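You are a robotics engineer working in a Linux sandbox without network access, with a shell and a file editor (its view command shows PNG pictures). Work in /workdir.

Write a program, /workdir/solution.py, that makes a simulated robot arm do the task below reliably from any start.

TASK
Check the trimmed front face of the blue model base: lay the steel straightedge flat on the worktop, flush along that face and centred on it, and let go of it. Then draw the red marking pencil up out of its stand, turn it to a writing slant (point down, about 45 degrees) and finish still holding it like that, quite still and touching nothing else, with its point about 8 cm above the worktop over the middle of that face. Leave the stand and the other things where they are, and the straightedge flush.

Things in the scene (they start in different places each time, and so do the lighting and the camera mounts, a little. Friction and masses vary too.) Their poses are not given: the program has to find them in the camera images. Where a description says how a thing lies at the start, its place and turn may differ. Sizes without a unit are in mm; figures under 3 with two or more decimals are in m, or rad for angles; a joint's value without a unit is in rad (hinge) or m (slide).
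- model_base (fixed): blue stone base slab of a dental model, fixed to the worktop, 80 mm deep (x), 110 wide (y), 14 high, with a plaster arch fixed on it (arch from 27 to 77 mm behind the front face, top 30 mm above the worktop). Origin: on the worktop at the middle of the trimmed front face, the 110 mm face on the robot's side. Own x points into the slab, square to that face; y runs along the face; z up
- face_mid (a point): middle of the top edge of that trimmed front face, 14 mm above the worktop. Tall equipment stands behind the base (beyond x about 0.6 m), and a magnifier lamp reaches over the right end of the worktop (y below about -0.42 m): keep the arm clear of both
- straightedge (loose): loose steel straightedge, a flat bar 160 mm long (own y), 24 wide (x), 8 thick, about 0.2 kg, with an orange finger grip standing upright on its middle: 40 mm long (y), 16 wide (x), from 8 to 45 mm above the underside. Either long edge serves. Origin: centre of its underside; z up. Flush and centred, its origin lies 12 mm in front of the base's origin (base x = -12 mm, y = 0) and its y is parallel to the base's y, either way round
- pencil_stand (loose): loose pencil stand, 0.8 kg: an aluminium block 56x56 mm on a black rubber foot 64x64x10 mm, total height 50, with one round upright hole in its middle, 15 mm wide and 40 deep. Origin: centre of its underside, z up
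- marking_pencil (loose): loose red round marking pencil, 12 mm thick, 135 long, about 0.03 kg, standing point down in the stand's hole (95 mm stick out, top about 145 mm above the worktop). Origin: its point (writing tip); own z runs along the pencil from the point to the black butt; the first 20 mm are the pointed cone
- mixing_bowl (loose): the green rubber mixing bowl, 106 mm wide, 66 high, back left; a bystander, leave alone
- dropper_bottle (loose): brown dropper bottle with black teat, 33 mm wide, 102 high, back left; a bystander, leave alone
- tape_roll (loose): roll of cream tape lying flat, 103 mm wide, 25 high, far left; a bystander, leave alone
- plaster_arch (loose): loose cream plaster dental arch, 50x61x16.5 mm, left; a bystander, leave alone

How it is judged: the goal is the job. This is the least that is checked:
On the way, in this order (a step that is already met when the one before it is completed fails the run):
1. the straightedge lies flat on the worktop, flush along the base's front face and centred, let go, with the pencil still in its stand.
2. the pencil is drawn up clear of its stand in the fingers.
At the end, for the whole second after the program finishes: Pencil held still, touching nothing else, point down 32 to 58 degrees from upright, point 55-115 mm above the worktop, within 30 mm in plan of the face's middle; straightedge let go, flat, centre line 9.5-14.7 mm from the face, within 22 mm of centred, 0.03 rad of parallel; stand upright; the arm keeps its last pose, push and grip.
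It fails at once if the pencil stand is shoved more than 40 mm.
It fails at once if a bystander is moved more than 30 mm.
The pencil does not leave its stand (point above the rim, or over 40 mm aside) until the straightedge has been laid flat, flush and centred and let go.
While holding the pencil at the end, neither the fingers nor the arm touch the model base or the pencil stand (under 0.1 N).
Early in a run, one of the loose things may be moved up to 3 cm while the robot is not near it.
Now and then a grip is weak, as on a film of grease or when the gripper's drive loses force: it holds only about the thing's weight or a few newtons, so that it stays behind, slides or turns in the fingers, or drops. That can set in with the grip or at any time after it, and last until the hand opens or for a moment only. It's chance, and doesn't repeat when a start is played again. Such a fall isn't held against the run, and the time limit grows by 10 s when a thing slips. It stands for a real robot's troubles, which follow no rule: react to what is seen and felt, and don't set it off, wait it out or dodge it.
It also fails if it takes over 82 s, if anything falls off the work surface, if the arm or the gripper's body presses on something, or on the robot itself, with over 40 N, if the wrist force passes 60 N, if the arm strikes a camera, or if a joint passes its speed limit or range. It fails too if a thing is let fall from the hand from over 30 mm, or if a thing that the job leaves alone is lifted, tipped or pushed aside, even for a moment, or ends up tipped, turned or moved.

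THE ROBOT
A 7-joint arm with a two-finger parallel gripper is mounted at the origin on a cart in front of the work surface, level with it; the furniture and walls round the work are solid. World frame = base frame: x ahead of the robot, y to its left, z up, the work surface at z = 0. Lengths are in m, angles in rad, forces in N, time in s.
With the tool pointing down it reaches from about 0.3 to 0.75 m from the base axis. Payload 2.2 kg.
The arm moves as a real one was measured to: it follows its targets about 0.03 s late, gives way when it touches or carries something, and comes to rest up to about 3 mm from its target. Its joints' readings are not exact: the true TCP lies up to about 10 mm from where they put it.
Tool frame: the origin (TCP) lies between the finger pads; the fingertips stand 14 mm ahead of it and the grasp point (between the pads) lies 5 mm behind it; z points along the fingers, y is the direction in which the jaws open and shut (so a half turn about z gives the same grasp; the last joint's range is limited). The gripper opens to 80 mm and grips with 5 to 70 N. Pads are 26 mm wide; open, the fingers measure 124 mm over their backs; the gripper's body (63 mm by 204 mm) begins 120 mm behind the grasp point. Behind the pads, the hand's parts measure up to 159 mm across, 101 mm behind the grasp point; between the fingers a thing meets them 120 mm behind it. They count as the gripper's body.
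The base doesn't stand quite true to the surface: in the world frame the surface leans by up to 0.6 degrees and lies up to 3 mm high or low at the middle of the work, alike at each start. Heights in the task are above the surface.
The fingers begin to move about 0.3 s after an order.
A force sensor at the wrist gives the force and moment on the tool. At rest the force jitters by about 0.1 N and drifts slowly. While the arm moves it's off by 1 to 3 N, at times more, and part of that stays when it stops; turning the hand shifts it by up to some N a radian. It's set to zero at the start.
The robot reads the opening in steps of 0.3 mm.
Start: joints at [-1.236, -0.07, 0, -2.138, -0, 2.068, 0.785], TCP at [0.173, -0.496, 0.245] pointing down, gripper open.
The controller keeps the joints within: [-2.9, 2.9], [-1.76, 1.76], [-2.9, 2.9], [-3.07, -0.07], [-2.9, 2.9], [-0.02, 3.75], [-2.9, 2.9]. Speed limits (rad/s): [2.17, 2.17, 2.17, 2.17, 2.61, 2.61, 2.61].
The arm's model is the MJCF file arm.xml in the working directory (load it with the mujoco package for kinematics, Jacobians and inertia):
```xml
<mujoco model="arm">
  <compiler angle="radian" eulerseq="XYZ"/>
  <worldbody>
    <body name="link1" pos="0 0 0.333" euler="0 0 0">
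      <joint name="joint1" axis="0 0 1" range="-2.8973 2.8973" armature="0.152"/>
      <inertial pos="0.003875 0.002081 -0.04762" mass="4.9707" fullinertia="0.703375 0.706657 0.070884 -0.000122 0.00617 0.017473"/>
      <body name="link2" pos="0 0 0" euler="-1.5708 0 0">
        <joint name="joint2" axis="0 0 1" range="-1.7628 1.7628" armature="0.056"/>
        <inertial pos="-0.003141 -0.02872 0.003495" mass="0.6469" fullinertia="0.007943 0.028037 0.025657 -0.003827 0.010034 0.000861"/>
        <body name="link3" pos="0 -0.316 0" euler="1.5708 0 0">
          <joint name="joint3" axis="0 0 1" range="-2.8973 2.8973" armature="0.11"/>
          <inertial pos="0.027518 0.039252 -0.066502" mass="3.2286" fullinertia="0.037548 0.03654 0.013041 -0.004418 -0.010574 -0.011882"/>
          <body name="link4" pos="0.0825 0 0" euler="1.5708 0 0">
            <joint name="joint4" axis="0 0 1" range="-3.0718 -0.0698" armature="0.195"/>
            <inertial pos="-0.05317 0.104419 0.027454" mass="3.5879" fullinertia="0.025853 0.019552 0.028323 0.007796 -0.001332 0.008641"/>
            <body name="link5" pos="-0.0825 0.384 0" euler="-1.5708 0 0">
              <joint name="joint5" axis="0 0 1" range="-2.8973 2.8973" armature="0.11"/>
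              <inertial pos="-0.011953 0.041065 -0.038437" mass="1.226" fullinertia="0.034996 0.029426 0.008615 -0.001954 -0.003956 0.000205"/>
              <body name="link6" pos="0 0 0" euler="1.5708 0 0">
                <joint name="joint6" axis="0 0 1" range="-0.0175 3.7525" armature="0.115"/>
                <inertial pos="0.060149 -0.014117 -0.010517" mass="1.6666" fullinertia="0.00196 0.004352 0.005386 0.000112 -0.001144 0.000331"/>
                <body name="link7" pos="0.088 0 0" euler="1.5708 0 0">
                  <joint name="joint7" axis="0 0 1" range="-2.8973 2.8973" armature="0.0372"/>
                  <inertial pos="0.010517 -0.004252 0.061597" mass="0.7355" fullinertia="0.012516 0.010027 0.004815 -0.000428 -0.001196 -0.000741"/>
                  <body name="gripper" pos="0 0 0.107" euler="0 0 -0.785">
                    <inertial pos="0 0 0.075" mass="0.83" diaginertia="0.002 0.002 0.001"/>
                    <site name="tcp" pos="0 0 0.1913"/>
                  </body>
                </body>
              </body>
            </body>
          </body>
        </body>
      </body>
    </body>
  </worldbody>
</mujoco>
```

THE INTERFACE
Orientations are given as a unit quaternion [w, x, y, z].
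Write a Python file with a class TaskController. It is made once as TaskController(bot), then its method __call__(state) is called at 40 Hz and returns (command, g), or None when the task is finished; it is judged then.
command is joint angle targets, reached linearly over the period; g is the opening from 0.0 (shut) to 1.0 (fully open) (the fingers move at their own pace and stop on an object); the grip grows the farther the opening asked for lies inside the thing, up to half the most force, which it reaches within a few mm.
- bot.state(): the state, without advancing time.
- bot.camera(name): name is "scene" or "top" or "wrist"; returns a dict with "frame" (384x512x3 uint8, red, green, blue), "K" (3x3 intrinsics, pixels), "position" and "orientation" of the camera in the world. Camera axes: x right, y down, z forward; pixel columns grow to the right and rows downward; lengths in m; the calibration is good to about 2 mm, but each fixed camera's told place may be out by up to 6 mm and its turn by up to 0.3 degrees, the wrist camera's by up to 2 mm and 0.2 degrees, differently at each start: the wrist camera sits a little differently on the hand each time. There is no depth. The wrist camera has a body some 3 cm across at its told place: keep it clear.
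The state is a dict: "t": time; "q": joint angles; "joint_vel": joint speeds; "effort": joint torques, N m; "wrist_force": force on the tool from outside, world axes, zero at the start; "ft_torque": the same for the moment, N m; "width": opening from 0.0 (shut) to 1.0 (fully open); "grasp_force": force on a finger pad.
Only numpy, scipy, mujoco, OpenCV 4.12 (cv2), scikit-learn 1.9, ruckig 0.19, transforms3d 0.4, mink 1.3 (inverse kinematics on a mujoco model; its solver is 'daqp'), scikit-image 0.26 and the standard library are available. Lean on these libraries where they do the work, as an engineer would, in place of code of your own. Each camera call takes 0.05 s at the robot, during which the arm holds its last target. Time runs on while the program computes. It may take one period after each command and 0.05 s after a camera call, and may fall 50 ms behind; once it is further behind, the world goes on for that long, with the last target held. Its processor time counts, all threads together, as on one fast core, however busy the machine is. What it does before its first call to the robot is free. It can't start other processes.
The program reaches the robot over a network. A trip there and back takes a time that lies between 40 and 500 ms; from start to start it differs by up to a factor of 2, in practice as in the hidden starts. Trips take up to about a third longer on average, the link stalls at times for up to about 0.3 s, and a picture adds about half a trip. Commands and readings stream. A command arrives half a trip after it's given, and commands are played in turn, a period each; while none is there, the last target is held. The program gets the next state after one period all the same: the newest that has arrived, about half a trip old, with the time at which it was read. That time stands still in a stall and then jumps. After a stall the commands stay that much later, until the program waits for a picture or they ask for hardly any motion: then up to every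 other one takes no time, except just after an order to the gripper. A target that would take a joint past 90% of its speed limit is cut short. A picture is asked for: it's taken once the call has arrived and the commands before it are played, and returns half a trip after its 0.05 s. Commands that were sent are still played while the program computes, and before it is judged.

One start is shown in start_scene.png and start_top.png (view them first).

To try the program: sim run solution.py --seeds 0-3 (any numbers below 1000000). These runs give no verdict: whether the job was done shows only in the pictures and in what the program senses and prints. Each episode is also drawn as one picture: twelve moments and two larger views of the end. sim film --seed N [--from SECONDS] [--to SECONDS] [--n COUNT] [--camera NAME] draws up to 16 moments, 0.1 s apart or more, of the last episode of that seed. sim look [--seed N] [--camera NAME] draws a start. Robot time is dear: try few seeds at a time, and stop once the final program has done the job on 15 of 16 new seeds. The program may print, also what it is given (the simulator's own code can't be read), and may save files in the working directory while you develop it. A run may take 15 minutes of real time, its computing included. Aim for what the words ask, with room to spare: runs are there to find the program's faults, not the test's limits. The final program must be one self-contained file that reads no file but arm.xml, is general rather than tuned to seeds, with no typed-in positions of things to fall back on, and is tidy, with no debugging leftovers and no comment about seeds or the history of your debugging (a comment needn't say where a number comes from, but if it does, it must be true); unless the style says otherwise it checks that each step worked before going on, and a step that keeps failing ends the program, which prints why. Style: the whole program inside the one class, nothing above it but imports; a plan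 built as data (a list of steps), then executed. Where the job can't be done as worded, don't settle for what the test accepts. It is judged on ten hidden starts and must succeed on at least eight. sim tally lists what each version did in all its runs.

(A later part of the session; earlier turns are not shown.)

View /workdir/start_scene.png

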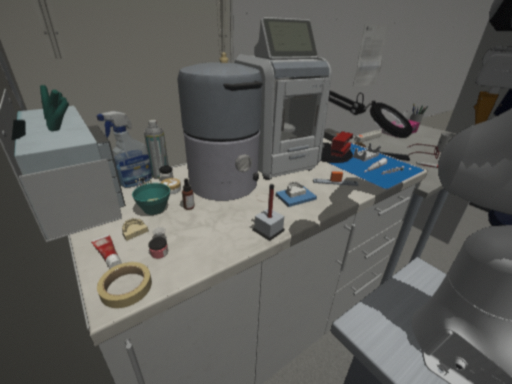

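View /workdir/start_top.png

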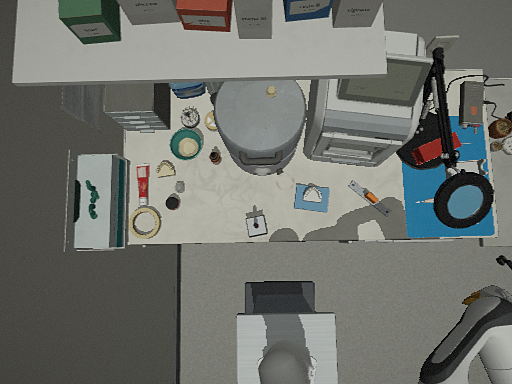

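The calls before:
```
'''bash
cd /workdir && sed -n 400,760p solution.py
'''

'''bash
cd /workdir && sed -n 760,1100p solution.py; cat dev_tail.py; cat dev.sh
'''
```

```text
        for aside in (0, 0.004, -0.004, 0.008, -0.008, 0.012, -0.012):
            swept = self.corners(np.linspace(-0.024 - self.LANDING_GAP, 0, 12), [aside - 0.080, aside + 0.080], [0])
            if np.abs(self.moved(into_stand, swept)[:, :2]).max(axis=1).min() > 0.032 + 0.006:
                break
        else:
            aside = 0.012 * np.sign(-np.linalg.inv(into_stand)[1, 3])
        spots = [self.pose([-0.012 - self.LANDING_GAP, aside, 0], [0, 0, turn]) for turn in (0, np.pi)]
        tools = [self.things["base"] @ spot @ np.linalg.inv(seat) for spot in spots]
        return [(tool, self.rate(tool, ("bar", "base", "stand"), self.pose([0, 0, -self.STANDOFF]))[0]) for tool in tools]

    def bar_grasps(self):
        """Grasps on the ends of the finger grip, priced by their lean and the room left for laying.

        In a tight spot the hand may stand off centre: the closing fingers then draw the bar under it.
        """
        bar, options = self.things["bar"], []
        if bar[2, 2] < 0.96:
            return options
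        for turn, lean in itertools.product((0, np.pi), self.LEANS):
            grasp = self.pose([0, 0, self.BAR_GRIP_HEIGHT]) @ self.hand(turn, lean)
            cost = 2 * abs(lean) + min(cost for _, cost in self.laying_poses(np.linalg.inv(grasp)))
            options += [(bar @ self.pose([0, aside, 0]) @ grasp, cost + 80 * abs(aside)) for aside in (0, 0.013, -0.013)]
        return options

    def rescue_grasps(self):
        """Grasps on the finger grip however the straightedge lies, with the fingertips above the worktop."""
        bar = self.things["bar"]
        heading = np.arctan2(bar[0, 1], -bar[1, 1])
        options = []
        for turn, lean in itertools.product(np.arange(0, 4, 1 if bar[2, 2] > 0.96 else 2) * np.pi / 2, self.LEANS):
            tool = self.pose((bar @ [0, 0, 0.030, 1])[:3]) @ self.hand(heading + turn, lean)
            tool[2, 3] = max(tool[2, 3], self.things["base"][2, 3] + 0.003 + 0.014 * np.cos(lean) + 0.013 * np.sin(abs(lean)))
            options.append((tool, abs(lean) + 2 * (1 + tool[:3, 2] @ bar[:3, 2])))
        return options

    def pencil_grasps(self):
        """Grasps along a standing pencil, never with the camera end-on to it, or across a fallen one."""
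        pencil = self.things["pencil"]
        if self.standing(pencil):
            middle = self.pose((pencil @ [0, 0, self.PENCIL_GRIP, 1])[:3])
            options = [(middle @ self.hand(turn, lean), 3 * abs(lean))
                       for turn in np.arange(24) * np.pi / 12 for lean in (0, -0.25, -0.5)]
            drawn = self.pose([0, 0, self.DRAW])
            return [(tool, cost + 0.5 * self.rate(drawn @ tool, ("pencil", "stand"))[0]) for tool, cost in options]
        heading = np.arctan2(pencil[1, 2], pencil[0, 2])
        return [(self.pose((pencil @ [0, 0, along, 1])[:3] + [0, 0, 0.0085]) @ self.hand(heading + turn), 20 * abs(along - 0.075))
                for turn in (0, np.pi) for along in (0.075, 0.055, 0.095, 0.115)]

    def writing_poses(self):
        """Tool poses that slant the pencil over the face.

        Those are cheaper where it rests on the lower finger and points away from the worktop's edge.
        """
        point = self.things["base"] @ self.pose([0, 0, self.POINT_HEIGHT])
        seat = self.held[1].copy()
        seat[:3, :3] = Rotation.align_vectors([seat[:3, 2], [0, 1, 0]], [[0, 0, 1], [0, 1, 0]], [np.inf, 1])[0].as_matrix()
        options = []
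        for heading, spin in itertools.product(np.radians(np.arange(90, 271, 22.5)), np.arange(4) * np.pi / 2):
            pencil = point @ self.pose(turn=Rotation.from_euler("ZYZ", [heading, self.SLANT, spin]).as_rotvec())
            tool = pencil @ np.linalg.inv(seat)
            if tool[2, 2] < -0.6:
                options.append((tool, 1.5 * (1 - abs(tool[2, 1]) / np.sin(self.SLANT)) + 0.8 * (1 + np.cos(heading))))
        return options

    @staticmethod
    def standing(pencil):
        return pencil[2, 2] > 0.8

    # ------------------------------------------------------------------ motion

    def wait(self, seconds):
        for _ in range(round(seconds / self.PERIOD)):
            yield self.q, self.grip

    def settle(self):
        """Waits until the readings have caught up with the commands and show the arm at rest."""
        yield from self.wait(self.delay)
        for _ in range(60):
            if np.abs(self.state["q"] - self.q).max() < 0.02 and np.abs(self.state["joint_vel"]).max() < 0.015:
                return
            yield self.q, self.grip

    def set_grip(self, opening):
        """Opens the fingers to the given width, or shuts them until they have stood still for a moment."""
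        self.grip, widths = opening, []
        for _ in range(160):
            yield self.q, self.grip
            now, width = self.state["t"], self.state["width"]
            widths.append((now, width))
            earlier = [past for t, past in widths if t < now - 0.25]
            if opening != self.SHUT:
                if abs(width - opening) < 0.05:
                    return
            elif earlier and width < widths[0][1] - 0.1 and abs(earlier[-1] - width) < 0.01:
                return
        raise self.Fault("the fingers do not respond")

    def follow(self, path, speed):
        """Runs smoothly through joint waypoints, with the TCP no faster than the given speed."""
        path = np.array(path)
        points = np.array([self.tool(q)[:3, 3] for q in path])
        joint_time = (np.abs(np.diff(path, axis=0)) / [1.1, 1.1, 1.1, 1.1, 1.4, 1.4, 1.8]).max(axis=1)
        tool_time = np.linalg.norm(np.diff(points, axis=0), axis=1) / speed
        knots = np.r_[0, np.cumsum(np.maximum(joint_time, tool_time) + 1e-4)]
        bend = np.abs(CubicSpline(knots, path)(knots, 2)).max()
        knots *= np.clip(np.sqrt(bend / 8), 1, 2)
        spline = CubicSpline(knots, path)
        request, profile = InputParameter(1), Trajectory(1)
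        request.target_position = [knots[-1]]
        request.max_velocity, request.max_acceleration, request.max_jerk = [1.0], [3.0], [20.0]
        Ruckig(1).calculate(request, profile)
        for t in np.arange(1, profile.duration / self.PERIOD + 1) * self.PERIOD:
            self.q = spline(profile.at_time(min(t, profile.duration))[0][0])
            yield self.q, self.grip

    def line(self, tool, speed):
        """A short, straight move to a tool pose."""
        start, path = self.tool(), [self.q]
        turn = Rotation.from_matrix(start[:3, :3].T @ tool[:3, :3]).as_rotvec()
        way = tool[:3, 3] - start[:3, 3]
        for share in np.linspace(0, 1, int(np.linalg.norm(way) / 0.015) + 3)[1:]:
            path.append(self.solve(self.pose(share * way) @ start @ self.pose(turn=share * turn), path[-1]))
            self.require(path[-1] is not None, "a straight move leaves the arm's reach")
        yield from self.follow(path, speed)

    def shift(self, offset, speed):
        yield from self.line(self.pose(offset) @ self.tool(), speed)

    def travel(self, legs):
        """Follows a route, but no further once the load is lost."""
        for path in legs:
            yield from self.follow(path, 0.25 if self.held else 0.45)
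            if self.held and not self.holding():
                return

    def press(self, direction, reach, force, speed, creep=0.0):
        """Advances until the force is felt, then eases to a light touch; returns whether it was felt.

        The last stretch of the reach, creep long, is covered slowly. Losing the load ends the move.
        """
        yield from self.settle()
        start, zero = self.tool(), self.state["wrist_force"] @ direction
        lag = (start[:3, 3] - self.tool(self.state["q"])[:3, 3]) @ direction
        steps = np.r_[np.arange(0, reach - creep, speed * self.PERIOD),
                      np.arange(reach - creep, reach, self.CREEP * self.PERIOD), reach]
        history = []
        for tick in range(len(steps) + 60):
            q = self.solve(self.pose(direction * steps[min(tick, len(steps) - 1)]) @ start, self.q)
            self.require(q is not None, "a guarded move leaves the arm's reach")
            self.q = q
            yield self.q, self.grip
            history.append(zero - self.state["wrist_force"] @ direction)
            reached = (self.tool(self.state["q"])[:3, 3] - start[:3, 3]) @ direction
            if min(history[-3:]) > force and tick > 3:
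                yield from self.line(self.pose(direction * (reached + lag + 0.001)) @ start, 0.03)
                return True
            if (tick > len(steps) and reached + lag > reach - 0.0015) or (self.held and not self.holding()):
                break
        return False

    # ------------------------------------------------------------------ planning

    def build_model(self):
        self.model = mujoco.MjModel.from_xml_path("arm.xml")
        self.data = mujoco.MjData(self.model)
        self.ik = mink.Configuration(self.model)
        self.ik_task = mink.FrameTask("tcp", "site", position_cost=1.0, orientation_cost=0.3)
        self.ik_limits = [mink.ConfigurationLimit(self.model, min_distance_from_limits=0.06)]
        self.furniture = [(name, self.pose(centre, [0, 0, turn]), (kind, half, [0, 0, 0]))
                          for name, (kind, half, centre, turn) in self.KEEP_OUT.items()]
        self.hand_points = self.box_points(self.HAND_BOXES)
        self.finger_points = self.box_points(self.FINGER_BOXES)
        self.load_points = {"bar": self.box_points([shape[1:] for shape in self.THING_SHAPES["bar"]]),
                            "pencil": self.box_points([([0.005, 0.005, 0.0675], [0, 0, 0.0675])])}

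    def box_points(self, boxes):
        """Points at most 15 mm apart on the faces of boxes."""
        clouds = []
        for half, centre in boxes:
            grid = self.corners(*(np.linspace(-h, h, int(2 * h / 0.015) + 2) for h in half))
            clouds.append(grid[np.isclose(np.abs(grid), half).any(axis=1)] + centre)
        return np.vstack(clouds)

    def tool(self, q=None):
        """The TCP's pose at the given joint angles, or at the last commanded ones."""
        self.data.qpos[:] = self.q if q is None else q
        mujoco.mj_kinematics(self.model, self.data)
        pose = np.eye(4)
        pose[:3, :3], pose[:3, 3] = self.data.site_xmat[0].reshape(3, 3), self.data.site_xpos[0]
        return pose

    def solve(self, tool, seed=None):
        """Inverse kinematics from a seed, by default an elbow-up posture facing the pose."""
        if seed is None:
            wrist = tool @ [0, 0, -0.3, 1]
            seed = np.array([np.arctan2(wrist[1], wrist[0]), 0.1, 0, -2.1, 0, 2.2, 0])
            rest = self.tool(seed)[:3, :3].T @ tool[:3, :3]
            seed[6] = np.clip(np.arctan2(rest[1, 0] - rest[0, 1], rest[0, 0] + rest[1, 1]), -2.8, 2.8)
        self.ik.update(seed)
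        self.ik_task.set_target(mink.SE3.from_matrix(tool))
        for _ in range(20):
            if np.abs(self.ik_task.compute_error(self.ik)).max() < 5e-5:
                return self.ik.q.copy()
            step = mink.solve_ik(self.ik, [self.ik_task], 1.0, "daqp", damping=1e-4, limits=self.ik_limits)
            self.ik.integrate_inplace(step / max(1.0, np.abs(step).max() / 0.6), 1.0)
        return None

    def clearance(self, q, touch=()):
        """Least distance, up to 5 cm, from the robot and its load to the scene.

        The fingers and the load may come close to the worktop and to the things named in touch.
        """
        tool, load = self.tool(q), self.held[0] if self.held else None
        bulk = [(self.data.body(body).xpos + np.linspace(a, b, 6) @ self.data.body(body).xmat.reshape(3, 3).T, radius)
                for body, radius, a, b in self.ARM_RODS]
        bulk.append((self.moved(tool, self.hand_points), 0))
        finger = self.finger_points + [0, self.jaw / 2, 0]
        tips = [(self.moved(tool, finger * [1, side, 1]), 0) for side in (1, -1)]
        if load:
            tips.append((self.moved(tool @ self.held[1], self.load_points[load]), 0))
        points = np.vstack([cloud for cloud, _ in bulk + tips])
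        radii = np.concatenate([np.full(len(cloud), radius) for cloud, radius in bulk + tips])
        bulk_count = sum(len(cloud) for cloud, _ in bulk)
        scene = self.furniture + [(name, pose, shape) for name, pose in self.things.items() if name != load
                                  for shape in self.THING_SHAPES[name]]
        least = 0.05
        for name, pose, (kind, half, centre) in scene:
            count = bulk_count if name in ("worktop", *touch) else len(points)
            x, y, z = np.abs((points[:count] - pose[:3, 3]) @ pose[:3, :3] - centre).T
            outside = np.maximum(np.array([x, y, z] if kind == "box" else [np.hypot(x, y), z]) - np.c_[half], 0)
            least = min(least, (np.linalg.norm(outside, axis=0) - radii[:count]).min())
        return least

    def rate(self, tool, touch=(), back=None):
        """(cost, joint angles) of a tool pose, or of it and the approach pose that lies back from it.

        Tight clearance, joints near their limits, near-singular postures and a swung-out elbow cost more.
        """
        cost, q = 0, None
        for pose in [tool] if back is None else [tool, tool @ back]:
            q = self.solve(pose, q)
            gap = -1 if q is None else self.clearance(q, touch)
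            if gap < 0.002 or abs(q[2]) > 0.9:
                return np.inf, None
            spare = np.minimum(q - self.model.jnt_range[:, 0], self.model.jnt_range[:, 1] - q).min()
            jacobian = self.ik.get_frame_jacobian("tcp", "site") * np.c_[[1, 1, 1, 0.3, 0.3, 0.3]]
            agility = np.linalg.svd(jacobian, compute_uv=False)[-1]
            cost += max(0, 0.03 / gap - 1) + 60 * max(0, 0.25 - spare) ** 2 + 1.5 * max(0, 0.07 / agility - 1) + q[2] ** 2
        return cost, q

    def choose(self, options, purpose, touch=(), back=None):
        """The best of the (tool pose, extra cost) options, and a route to it or to its approach pose."""
        rated = []
        for tool, extra in sorted(options, key=lambda option: option[1]):
            if extra > min((cost for cost, _, _ in rated), default=1e3) + 1:
                break
            cost, q = self.rate(tool, touch, back)
            if q is not None:
                rated.append((cost + extra + 0.25 * np.abs(q - self.q).max(), tool, q))
        best = (np.inf, None, None)
        for tried, (cost, tool, q) in enumerate(sorted(rated, key=lambda option: option[0])[:16]):
            if cost > best[0] - 0.2 or (tried >= 4 and best[1] is not None):
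                break
            gap, legs = self.route(q)
            cost += 0.2 * len(legs) + max(0, 0.02 / max(gap, 0.001) - 1)
            if gap > 0.002 and cost < best[0]:
                best = (cost, tool, legs)
        self.require(best[1] is not None, f"there is no room to {purpose}")
        return best[1:]

    def way_out(self, distance):
        """The level step that gains the most room, neither towards the equipment nor up to the worktop's edge."""
        def room(step):
            q = self.solve(self.pose(step) @ self.tool(), self.q)
            return -1 if q is None else self.clearance(q)

        steps = [distance * np.array([-np.cos(turn), np.sin(turn), 0]) for turn in (0, 0.5, -0.5, 1, -1, 1.6, -1.6)]
        return max((step for step in steps if step[0] > 0 or self.tool()[0, 3] + step[0] > 0.45), key=room)

    def leg(self, start, goal):
        """Joint waypoints of a straight TCP move; the hand turns the way its last joint has to."""
        first, last = self.tool(start), self.tool(goal)
        turn = Rotation.from_matrix(last[:3, :3] @ first[:3, :3].T)
        matrix = turn.as_matrix()
        yaw = np.arctan2(matrix[1, 0] - matrix[0, 1], matrix[0, 0] + matrix[1, 1])
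        yaw += 2 * np.pi * np.round(((goal - start) @ [1, 0, 1, 0, 0, 0, -1] - yaw) / (2 * np.pi))
        tilt = (Rotation.from_rotvec([0, 0, -yaw]) * turn).as_rotvec()
        way = last[:3, 3] - first[:3, 3]
        count = int(max(np.linalg.norm(way) / 0.025, np.abs(goal - start).max() / 0.14)) + 3
        path = [start]
        for share in np.linspace(0, 1, count)[1:-1]:
            tool = self.pose(turn=[0, 0, share * yaw]) @ self.pose(turn=share * tilt) @ first
            tool[:3, 3] = first[:3, 3] + share * way
            path.append(self.solve(tool, start + share * (goal - start)))
            self.require(path[-1] is not None, "a straight move leaves the arm's reach")
        path.append(goal)
        self.require(np.abs(np.diff(path, axis=0)).max() < 0.3, "a straight move passes a singular posture")
        return path

    def route(self, goal):
        """(clearance, legs) to the goal: direct if that is clear, else raised or drawn back towards the robot."""
        ends = (self.q, goal)
        points = [self.tool(q)[:3, 3] for q in ends]
        low, high = sorted(point[2] for point in points)
        wanted = min(0.025, min(self.clearance(q) for q in ends) - 0.002)
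        if self.held:
            detours = [(high, None), (high, 0.46), (high + 0.05, None), (high + 0.10, None), (high + 0.10, 0.44), (high + 0.16, 0.42)]
        else:
            detours = [(low, None), (high, None), (max(high, 0.21), None), (max(high, 0.21), 0.44), (max(high, 0.28), 0.38)]
        best = (-1.0, [])
        for height, limit in detours:
            vias = []
            for q, point in zip(ends, points):
                raised = np.array([0, 0, max(0, height - point[2])])
                drawn = raised + [min(0, limit - point[0]) if limit else 0, 0, 0]
                vias.append([self.solve(self.pose(offset) @ self.tool(q), q) for offset in (raised, drawn)])
            stops = [self.q, *vias[0], *vias[1][::-1], goal]
            if any(q is None for q in stops):
                continue
            try:
                legs = [self.leg(a, b) for a, b in zip(stops, stops[1:]) if np.abs(a - b).max() > 1e-3]
            except self.Fault:
                continue
            gap = min((self.clearance(q) for path in legs for q in path[1:]), default=np.inf)
            if gap >= wanted:
                return gap, legs
            best = max(best, (gap, legs), key=lambda rated: rated[0])
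        return best

    # ------------------------------------------------------------------ geometry

    @staticmethod
    def pose(place=(0, 0, 0), turn=(0, 0, 0)):
        pose = np.eye(4)
        pose[:3, :3], pose[:3, 3] = cv2.Rodrigues(np.array(turn, float))[0], place
        return pose

    def hand(self, turn, lean=0.0):
        """A hand pointing down, turned about the vertical and leant about its jaw axis."""
        return self.pose(turn=[0, 0, turn]) @ self.pose(turn=[np.pi, 0, 0]) @ self.pose(turn=[0, lean, 0])

    @staticmethod
    def moved(pose, points):
        return points @ pose[:3, :3].T + pose[:3, 3]

    @staticmethod
    def unit(vector):
        return vector / np.linalg.norm(vector)

    @staticmethod
    def apart(a, b):
        return np.linalg.norm(a[:3, 3] - b[:3, 3]), Rotation.from_matrix(a[:3, :3].T @ b[:3, :3]).magnitude()

    @staticmethod
    def corners(xs, ys, zs):
        return np.array(list(itertools.product(xs, ys, zs)), float)

    @staticmethod
    def rings(*levels):
        """Points on circles round the z axis, one circle for each (radius, z)."""
        angles = np.arange(16) * np.pi / 8
```

```text
        angles = np.arange(16) * np.pi / 8
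        return np.vstack([np.c_[r * np.cos(angles), r * np.sin(angles), np.full(16, z)] for r, z in levels])

    @staticmethod
    def project(view, points, pose=np.eye(4)):
        matrix = view["K"] @ (np.linalg.inv(view["pose"]) @ pose)[:3]
        image = points @ matrix[:, :3].T + matrix[:, 3]
        return image[..., :2] / image[..., 2:]

    @staticmethod
    def on_level(view, pixels, height):
        rays = np.c_[pixels, np.ones(len(pixels))] @ (view["pose"][:3, :3] @ np.linalg.inv(view["K"])).T
        return view["pose"][:3, 3] + rays * (height - view["pose"][2, 3]) / rays[:, 2:]

    # ------------------------------------------------------------------ pictures

    def picture(self, camera):
        asked = self.bot.state()["t"]
        shot = self.bot.camera(camera)
        self.state = self.bot.state()
        self.delay = np.clip(self.state["t"] - asked, 0.15, 0.7)
        turn = Rotation.from_quat(shot["orientation"], scalar_first=True).as_rotvec()
        return {"rgb": shot["frame"].astype(np.float32), "K": np.array(shot["K"]),
                "pose": self.pose(shot["position"], turn), "tool": self.tool(self.state["q"]),
                "width": self.state["width"] * self.STROKE}

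    def look(self):
        yield from self.wait(0.25)
        return self.picture("wrist")

    @staticmethod
    def tint(view, colour):
        """How strongly each pixel has the colour, scaled to stand both shadow and glare."""
        r, g, b = cv2.split(cv2.GaussianBlur(view["rgb"], (0, 0), 0.6))
        if colour == "blue":
            return np.minimum(b - r, 4 * (b - 0.88 * g)) / ((b + r) / 2 + 100)
        if colour == "green":
            return np.minimum(g - r, 4 * (g - b)) / (g + r + 10)
        if colour == "orange":
            return np.minimum(r - b, np.minimum(4 * (r - g), 6 * (g - b))) / ((r + b) / 2 + 100)
        return (r - g - 2 * np.abs(g - b)) / 120

    @staticmethod
    def sample(image, pixels):
        return ndimage.map_coordinates(image, [pixels[..., 1], pixels[..., 0]], order=1, mode="nearest")

    def patches(self, view, mask, height, least=8):
        """The mask's patches on the worktop, as rectangles at the given height."""
        found = []
        for region in measure.regionprops(measure.label(mask)):
            if region.area < least:
                continue
            points = self.on_level(view, region.coords[:, ::-1], height)
            centre, size, angle = cv2.minAreaRect(points[:, :2].astype(np.float32) * 1e3)
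            x, y = np.array(centre) / 1e3
            if 0.37 < x < 0.76 and abs(y) < 0.43:
                across = np.radians(angle + (90 if size[0] > size[1] else 0))
                found.append({"centre": np.array([x, y, 0]), "size": np.sort(size) / 1e3, "points": points,
                              "across": (across + np.pi / 2) % np.pi - np.pi / 2, "pixels": region.coords})
        return found

    def best_patch(self, view, colour, level, height, size, what):
        """The most colourful patch of about the given size."""
        excess = self.tint(view, colour) - level
        found = [patch for patch in self.patches(view, excess > 0, height)
                 if abs(patch["centre"][1]) < 0.39 and np.abs(np.log((patch["size"] + 0.003) / size)).sum() < 1.2]
        self.require(found, f"the {what} is not to be seen")
        return max(found, key=lambda patch: excess[tuple(patch["pixels"].T)].sum())

    # ------------------------------------------------------------------ rough finding, top camera

    def spot_base(self, view):
        patch = self.best_patch(view, "blue", 0.11, 0.012, [0.080, 0.110], "base")
        return self.pose(patch["centre"], [0, 0, patch["across"]]) @ self.pose([-0.040, 0, 0])

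    def spot_bar(self, view):
        patch = self.best_patch(view, "orange", 0.3, 0.035, [0.019, 0.043], "straightedge")
        return self.pose(patch["centre"], [0, 0, patch["across"]])

    def spot_pencil(self, view):
        """The pencil where it lies, or else as a thin, dark, reddish upright on a light top."""
        red = self.tint(view, "red")
        for patch in self.patches(view, red > 0.15, 0.006):
            if 0.085 < patch["size"][1] < 0.145 and patch["size"][0] < 0.02 and patch["centre"][1] > -0.4:
                return {"pencil": self.lying_pencil(patch, 1)}
        grid = self.corners(np.arange(0.39, 0.70, 0.003), np.arange(-0.39, 0.36, 0.003), [0])[:, None]
        shaft = self.project(view, grid + self.corners([0], [0], np.linspace(0.055, 0.135, 6)))
        top = self.project(view, grid + self.rings((0.015, 0.05)))
        light = np.log(view["rgb"].mean(axis=2) + 20)
        contrast = np.percentile(self.sample(light, top), 35, axis=1) - self.sample(light, shaft).max(axis=1)
        score = np.maximum(contrast, 0) * (self.sample(red, shaft).clip(0).mean(axis=1) + 0.005)
        self.require(score.max() > 0.004, "the pencil is not to be seen")
        place = grid[score.argmax(), 0]
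        return {"stand": self.pose(place), "pencil": self.pose(place + [0, 0, 0.010])}

    def lying_pencil(self, patch, sense):
        level = self.pose(patch["centre"] + [0, 0, 0.006], [0, 0, patch["across"]])
        return level @ self.pose(turn=[sense * np.pi / 2, 0, 0]) @ self.pose([0, 0, -np.mean(self.PAINT)])

    def spot_bystanders(self, view):
        """The two bystanders that are tall enough to be in the way."""
        found = {}
        bowls = [patch for patch in self.patches(view, self.tint(view, "green") > 0.1, 0.06) if patch["size"][1] > 0.07]
        if bowls:
            found["bowl"] = self.pose(max(bowls, key=lambda patch: patch["size"][0])["centre"])
        r, g, b = cv2.split(view["rgb"])
        brown = np.minimum(r - g, 3 * (g - b)) / (r + g + 20) * (r < 125)
        grid = self.corners(np.arange(0.39, 0.76, 0.003), np.arange(0, 0.42, 0.003), [0])
        for name in ("stand", "bar"):
            grid = grid[np.linalg.norm(grid - self.things[name][:3, 3], axis=1) > 0.045]
        shoulder = self.sample(brown, self.project(view, grid[:, None] + self.rings((0.013, 0.055)))).mean(axis=1)
        teat = self.sample(r, self.project(view, grid[:, None] + self.rings((0.003, 0.095)))).mean(axis=1)
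        score = shoulder * (teat < 100)
        if score.max() > 0.02:
            found["bottle"] = self.pose(grid[score.argmax()])
        return found

    # ------------------------------------------------------------------ measuring, wrist camera

    def cover(self, view, solids, margin):
        """Mask of the pixels within a margin of convex solids, each given as (points, pose)."""
        mask = np.zeros(view["rgb"].shape[:2], np.uint8)
        for points, pose in solids:
            cv2.fillConvexPoly(mask, cv2.convexHull(self.project(view, points, pose).round().astype(np.int32)), 1)
        return cv2.dilate(mask, np.ones((2 * margin + 1,) * 2)) > 0

    def finger_cover(self, view):
        half = view["width"] / 2
        finger = np.vstack([self.corners([-0.013, 0.013], [half, half + 0.002], [0.014]),
                            self.corners([-0.014, 0.014], [half, half + 0.045], [-0.09])])
        return self.cover(view, [(finger * [1, side, 1], view["tool"]) for side in (1, -1)], 7)

    def outline(self, view, colour, level, expected, hidden, what):
        """The coloured patch nearest an expected point, and its edge to a fraction of a pixel."""
        tint = self.tint(view, colour)
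        found = self.patches(view, (tint > level) & ~hidden, expected[2], least=60)
        found = [patch for patch in found if np.linalg.norm((patch["centre"] - expected)[:2]) < 0.07]
        self.require(found, f"the {what} is not in the wrist camera's view")
        patch = max(found, key=lambda patch: (tint[tuple(patch["pixels"].T)] - level).sum())
        inside = np.zeros(tint.shape, np.uint8)
        inside[tuple(patch["pixels"].T)] = 1
        peak = cv2.dilate(tint * inside, np.ones((5, 5)))
        edge = np.vstack(measure.find_contours(np.where(peak > 0, tint / np.maximum(peak, level), 0), 0.5))[:, ::-1]
        ignored = cv2.dilate(hidden.astype(np.uint8), np.ones((3, 3))) | cv2.erode(inside, np.ones((7, 7)))
        edge = edge[self.sample(ignored.astype(np.float32), edge) == 0]
        self.require(len(edge) > 30, f"too little of the {what} is in view")
        return patch, edge

    def beyond(self, view, pixels, solid, pose):
        """Signed distance of pixels from the silhouette of a convex solid."""
        projected = self.project(view, solid, pose)
        hull = projected[cv2.convexHull(projected.astype(np.float32), returnPoints=False)[:, 0]]
        sides = np.roll(hull, -1, axis=0) - hull
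        normals = sides[:, ::-1] * [1, -1] / (np.linalg.norm(sides, axis=1, keepdims=True) + 1e-9)
        return (pixels @ normals.T - (hull * normals).sum(axis=1)).max(axis=1)

    def fit(self, misfit, guess, spread, frame=None, marks=None):
        """Robust pose fit to an outline; returns the pose and the share of the outline it explains.

        spread says how far the pose may be from the guess, as shifts and turns in the frame.
        """
        frame = self.pose(guess[:3, 3]) if frame is None else frame
        local, spread = np.linalg.inv(frame) @ guess, np.array(spread)

        def pose(x):
            return frame @ self.pose(*np.split(x * spread, 2)) @ local

        def residuals(x, scale):
            errors = misfit(pose(x))
            robust = np.sign(errors) * scale * np.sqrt(np.log1p((errors / scale) ** 2))
            return np.r_[robust * 15 / np.sqrt(len(errors)), x, marks(pose(x)) if marks else []]

        x = np.zeros(6)
        for scale in (4.0, 0.7):
            x = least_squares(residuals, x, args=(scale,), max_nfev=15, ftol=1e-3).x
        return pose(x), np.mean(np.abs(misfit(pose(x))) < 1.5)

    def locate_base(self, view, behind=None):
        """Fits the slab's outline. A straightedge lying before it hides the face, but gives the worktop's level."""
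        guess, hidden = self.things["base"].copy(), self.finger_cover(view)
        spread = [0.02, 0.02, 0.01, 0.002, 0.002, 0.1]
        if behind is not None:
            hidden |= self.cover(view, [(self.corners([-0.012, 0.012], [-0.08, 0.08], [0, 0.008]), behind),
                                        (self.grip_solid(), behind)], 4)
            guess[2, 3], spread[2] = behind[2, 3], 0.0002
        _, edge = self.outline(view, "blue", 0.12, (guess @ [0.04, 0, 0.014, 1])[:3], hidden, "base")
        arch = self.cover(view, [(self.corners([0.02, 0.085], [-0.038, 0.038], [0.014, 0.03]), guess)], 3)
        edge = edge[self.sample(arch.astype(np.float32), edge) == 0]
        inset = 0.0005  # the slab's rounded edges make its outline a little smaller
        slab = self.corners([inset, 0.080 - inset], [inset - 0.055, 0.055 - inset], [0, 0.014])
        pose, share = self.fit(lambda pose: self.beyond(view, edge, slab, pose), guess, spread)
        self.require(share > 0.6, "the blue patch does not match the base")
        return pose

    def grip_solid(self):
        """The straightedge's finger grip, with its rounded edges."""
        rounding = 0.0025
        core = self.corners([rounding - 0.008, 0.008 - rounding], [rounding - 0.020, 0.020 - rounding], [0.008, 0.045 - rounding])
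        ball = np.array([self.unit(way) for way in self.corners([-1, 0, 1], [-1, 0, 1], [0, 1]) if way.any()])
        return (core[:, None] + rounding * ball).reshape(-1, 3)

    def locate_bar(self, view):
        """Fits the finger grip's outline, refined by the dark dots at the bar's ends: flat, or else tipped."""
        hidden, solid = self.finger_cover(view), self.grip_solid()
        if "bottle" in self.things:
            hidden |= self.cover(view, [(self.rings((0.021, 0), (0.021, 0.07)), self.things["bottle"])], 2)
        patch, edge = self.outline(view, "orange", 0.27, self.things["bar"][:3, 3] * [1, 1, 0] + [0, 0, 0.027], hidden, "straightedge")

        def misfit(pose):
            return self.beyond(view, edge, solid, pose)

        def attempt(turn, roll, leeway):
            rolled = self.pose(turn=[0, 0, patch["across"] + turn]) @ self.pose(turn=[0, roll, 0])
            place = patch["centre"] - 0.027 * rolled[:3, 2] * [1, 1, 0] + [0, 0, level + 0.012 * abs(np.sin(roll))]
            spread = [0.02, 0.02, 0.004, leeway, leeway, 0.5]
            pose, share = self.fit(misfit, self.pose(place) @ rolled, spread)
            seen = [(dot, self.find_dot(view, pose, dot, hidden)) for dot in np.array(self.BAR_DOTS)]
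            seen = [(dot, pixel) for dot, pixel in seen if pixel is not None]
            if seen:
                dots, pixels = map(np.array, zip(*seen))
                pose, share = self.fit(misfit, pose, spread, marks=lambda pose: 8 * (self.project(view, dots, pose) - pixels).ravel())
            return pose, share, len(seen)

        level = self.things["base"][2, 3]
        pose, share, dots = attempt(0, 0, 0.003)
        if share > 0.7 and dots:
            return pose
        tipped = [attempt(turn, roll, 0.2) for turn in (0, np.pi / 2) for roll in (0, 0.8, -0.8, 1.6, -1.6)]
        pose, share, _ = max(tipped, key=lambda fit: fit[1] + 0.2 * fit[2] + self.bar_edge_strength(view, fit[0]))
        self.require(share > 0.6, "the orange patch does not match the straightedge")
        return pose

    def bar_edge_strength(self, view, bar):
        """How much of the steel bar's silhouette lies on edges in the picture, from 0 to 1."""
        slab = self.corners([-0.012, 0.012], [-0.080, 0.080], [0, 0.008])
        rim = self.cover(view, [(slab, bar)], 2) & ~ndimage.binary_erosion(self.cover(view, [(slab, bar)], 0), iterations=2)
        rim &= ~self.cover(view, [(self.grip_solid(), bar)], 5)
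        slope = ndimage.gaussian_gradient_magnitude(np.log(view["rgb"][..., 0] + 10), 1)
        return np.clip(slope[rim] / 0.03, 0, 1).mean()

    def find_dot(self, view, bar, dot, hidden):
        """The pixel near the expected dot that is darker than its rim all round, if there is one."""
        span = np.arange(-0.009, 0.0091, 0.0004)
        centres = dot + self.corners(span, span, [0])
        light = np.log(view["rgb"].mean(axis=2) + 5)
        inner, outer = (self.sample(light, self.project(view, centres[:, None] + self.rings((radius, 0)), bar))
                        for radius in (0.003, 0.005))
        score = np.clip(outer - inner, -0.1, 0.35).mean(axis=1)
        weights = np.maximum(score - 0.85 * score.max(), 0) * (np.linalg.norm(centres - centres[score.argmax()], axis=1) < 0.003)
        if score.max() < 0.2:
            return None
        pixel = self.project(view, weights @ centres / weights.sum(), bar)
        return None if self.sample(hidden.astype(np.float32), pixel[None])[0] else pixel

    def pencil_misfit(self, view, edge, start):
        """Misfit of the outline of the red paint, which runs from start to the black butt."""
        paint, butt = (self.rings((0.006, low), (0.006, high))
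                       for low, high in ((start, self.PAINT[1]), (self.PAINT[1], self.PENCIL_LENGTH)))
        return lambda pose: np.maximum(self.beyond(view, edge, paint, pose), -self.beyond(view, edge, butt, pose))

    def thick_red(self, view):
        """Mask of red things in the background that are too thick to be the pencil."""
        red = cv2.morphologyEx((self.tint(view, "red") > 0.08).astype(np.uint8), cv2.MORPH_CLOSE, np.ones((9, 9)))
        thick = cv2.morphologyEx(red, cv2.MORPH_OPEN, cv2.getStructuringElement(cv2.MORPH_ELLIPSE, (29, 29)))
        return cv2.dilate(thick, np.ones((21, 21))) > 0

    def locate_pencil(self, view):
        guess, level = self.things["pencil"], self.things["base"][2, 3]
        middle = (guess @ [0, 0, 0.080, 1])[:3]
        hidden = self.finger_cover(view) | self.thick_red(view)
        if self.standing(guess):
            hidden |= ~self.cover(view, [(self.rings((0.05, 0.035), (0.04, 0.115)), guess)], 0)
        patch, edge = self.outline(view, "red", 0.08, middle, hidden, "pencil")
        if self.standing(guess):
            rim = self.on_level(view, patch["pixels"][:, ::-1], level + 0.047)
            ways = (rim - view["pose"][:3, 3]) * [1, 1, 0]
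            nearest = np.linalg.norm(ways, axis=1).argmin()
            guess = self.pose(rim[nearest] + 0.006 * self.unit(ways[nearest]) - [0, 0, 0.037])
            pose, share = self.fit(self.pencil_misfit(view, edge, 0.034), guess, [0.02, 0.02, 0.0005, 0.05, 0.05, 1e-3],
                                   guess @ self.pose([0, 0, 0.040]))
            self.require(share > 0.7 and pose[2, 2] > 0.97, "the red patch does not match a standing pencil")
            self.things["stand"] = self.locate_stand(view, (pose @ [0, 0, 0.03, 1])[:3] * [1, 1, 0] + [0, 0, level])
        else:
            butt = self.corners([0], [0], np.linspace(self.PAINT[1], self.PENCIL_LENGTH, 7))
            guess = min((self.pose([0, 0, level]) @ self.lying_pencil(patch, sense) for sense in (1, -1)),
                        key=lambda pose: self.sample(view["rgb"][..., 0], self.project(view, butt, pose)).min())
            pose, share = self.fit(self.pencil_misfit(view, edge, self.PAINT[0]), guess, [0.02, 0.02, 0.0005, 0.005, 0.005, 0.2],
                                   self.pose(patch["centre"]))
            self.require(share > 0.6, "the red patch does not match a lying pencil")
        return pose

    def locate_stand(self, view, place):
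        """The stand at a known place, turned so that the rim of its foot lies on the darkest pixels."""
        rim = self.corners([-0.031, 0.031], np.linspace(-0.03, 0.03, 13), [0.007])
        rim = np.vstack([rim, rim[:, [1, 0, 2]]])
        light = np.log(view["rgb"].mean(axis=2) + 10)
        poses = [self.pose(place, [0, 0, turn]) for turn in np.radians(np.arange(0, 90, 3))]
        return min(poses, key=lambda pose: self.sample(light, self.project(view, rim, pose)).mean())

    def held_bar_marks(self, view):
        """The row of the held finger grip's upper edge, and the pixels of the dots (NaN where hidden)."""
        hidden = self.finger_cover(view)
        bar = view["tool"] @ self.held[1]
        elsewhere = ~self.cover(view, [(self.grip_solid(), bar)], 15)
        _, edge = self.outline(view, "orange", 0.27, view["tool"][:3, 3], hidden | elsewhere, "straightedge")
        dots = [self.find_dot(view, bar, dot, hidden) for dot in np.array(self.BAR_DOTS)]
        return np.concatenate([np.percentile(edge[:, 1], [15]), *([np.nan] * 2 if dot is None else dot for dot in dots)])

    def pencil_seat(self, view):
        """The held pencil's pose in the tool frame, from the rows where its paint ends.

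        The fingers hide its sides, but it can only slide along itself and turn between the pads.
        """
        seat = self.held[1]
        slot = self.cover(view, [(self.corners([-0.09, 0.09], [-0.007, 0.007], [-0.07, 0.1]), view["tool"])], 2)
        regions = measure.regionprops(measure.label(ndimage.binary_closing((self.tint(view, "red") > 0.08) & slot, np.ones((9, 1)))))
        pads = self.project(view, np.zeros(3), view["tool"])
        regions = [region for region in regions if region.area > 80 and region.bbox[0] < pads[1] + 10]
        self.require(regions, "the pencil is not to be seen in the fingers")
        top, _, bottom, _ = max(regions, key=lambda region: region.area).bbox
        camera = (np.linalg.inv(view["tool"]) @ view["pose"])[:3, 3]

        def slipped(x):
            return self.pose(turn=[0, x[1], 0]) @ self.pose(x[0] * seat[:3, 2]) @ seat

        def residuals(x):
            pose = slipped(x)
            facing = self.unit(np.cross(pose[:3, 2], np.cross(camera - pose[:3, 3], pose[:3, 2])))
            ends = self.moved(pose, self.corners([0], [0], self.PAINT)) + 0.006 * facing
            rows = np.sort(self.project(view, ends, view["tool"])[:, 1]).clip(4, len(slot) - 4)
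            return np.r_[rows - [top - 0.5, bottom - 0.5], x / [0.02, 0.1]]

        return slipped(least_squares(residuals, [0, 0], x_scale=[0.01, 0.1]).x)


import pickle
np.set_printoptions(precision=4,suppress=True,linewidth=170)
_Base=TaskController
class TaskController(_Base):
    def __init__(s,bot):
        s.pics=[];s.log=[];s.tag='';s.id=None
        super().__init__(bot)
        def wrap(n,f):
            def g():
                s.tag=n;s.times.append('%s@%.1f'%(n[:2]+n.split()[-1][:3],s.state['t']));yield from f()
            return g
        s.times=[]
        s.plan=[(n,wrap(n,f),r,b) for n,f,r,b in s.plan]
    def __call__(s,st):
        try: r=super().__call__(st)
        except Exception:
            import traceback;print(traceback.format_exc());r=None
        s.log.append((s.tag,st,s.q.copy()))
        if r is None:
            s.tag='end';s.picture('top');s.picture('scene')
            print('id',s.id,' '.join(s.times))
            if s.held:
                P=s.tool(st['q'])@s.held[1];print('final',(np.linalg.inv(s.things['base'])@P)[:3,3]*1e3,np.degrees(np.arccos(P[2,2])),'q',s.q.round(2))
            pickle.dump((s.pics,s.log),open('d/r_%s.pkl'%s.id,'wb'))
        return r
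    def picture(s,c):
        v=super().picture(c)
        if s.id is None: s.id=int(v['rgb'].astype(int).sum()%100000)
        s.pics.append((s.tag,c,dict(v,rgb=v['rgb'].astype(np.uint8)),dict(s.things),s.held,s.state['t']));return v
    def measure_pencil_slip(s):
        b=s.held[1];r=yield from super().measure_pencil_slip();print('  slip',s.held[0],'%.1f'%(r*1e3),(b[:3,3]*1e3).round(),(s.held[1][:3,3]*1e3).round(),'w %.1f F %.1f'%(s.state['width']*80,s.state['grasp_force']));return r
    def press(s,d,*a,**k):
        p=s.tool()[:3,3];r=yield from super().press(d,*a,**k);(r or a[0]!=.012) and print('  press',d.round(1),r,'%.1f'%((s.tool()[:3,3]-p)@d*1e3),'F',s.state['wrist_force'].round(1));return r
    def held_bar_marks(s,v):
        m=super().held_bar_marks(v);print('  marks',m.round(1),'F %.1f'%s.state['grasp_force']);return m
cat solution.py dev_tail.py $2 > dev.py; sim run dev.py --seeds $1
```

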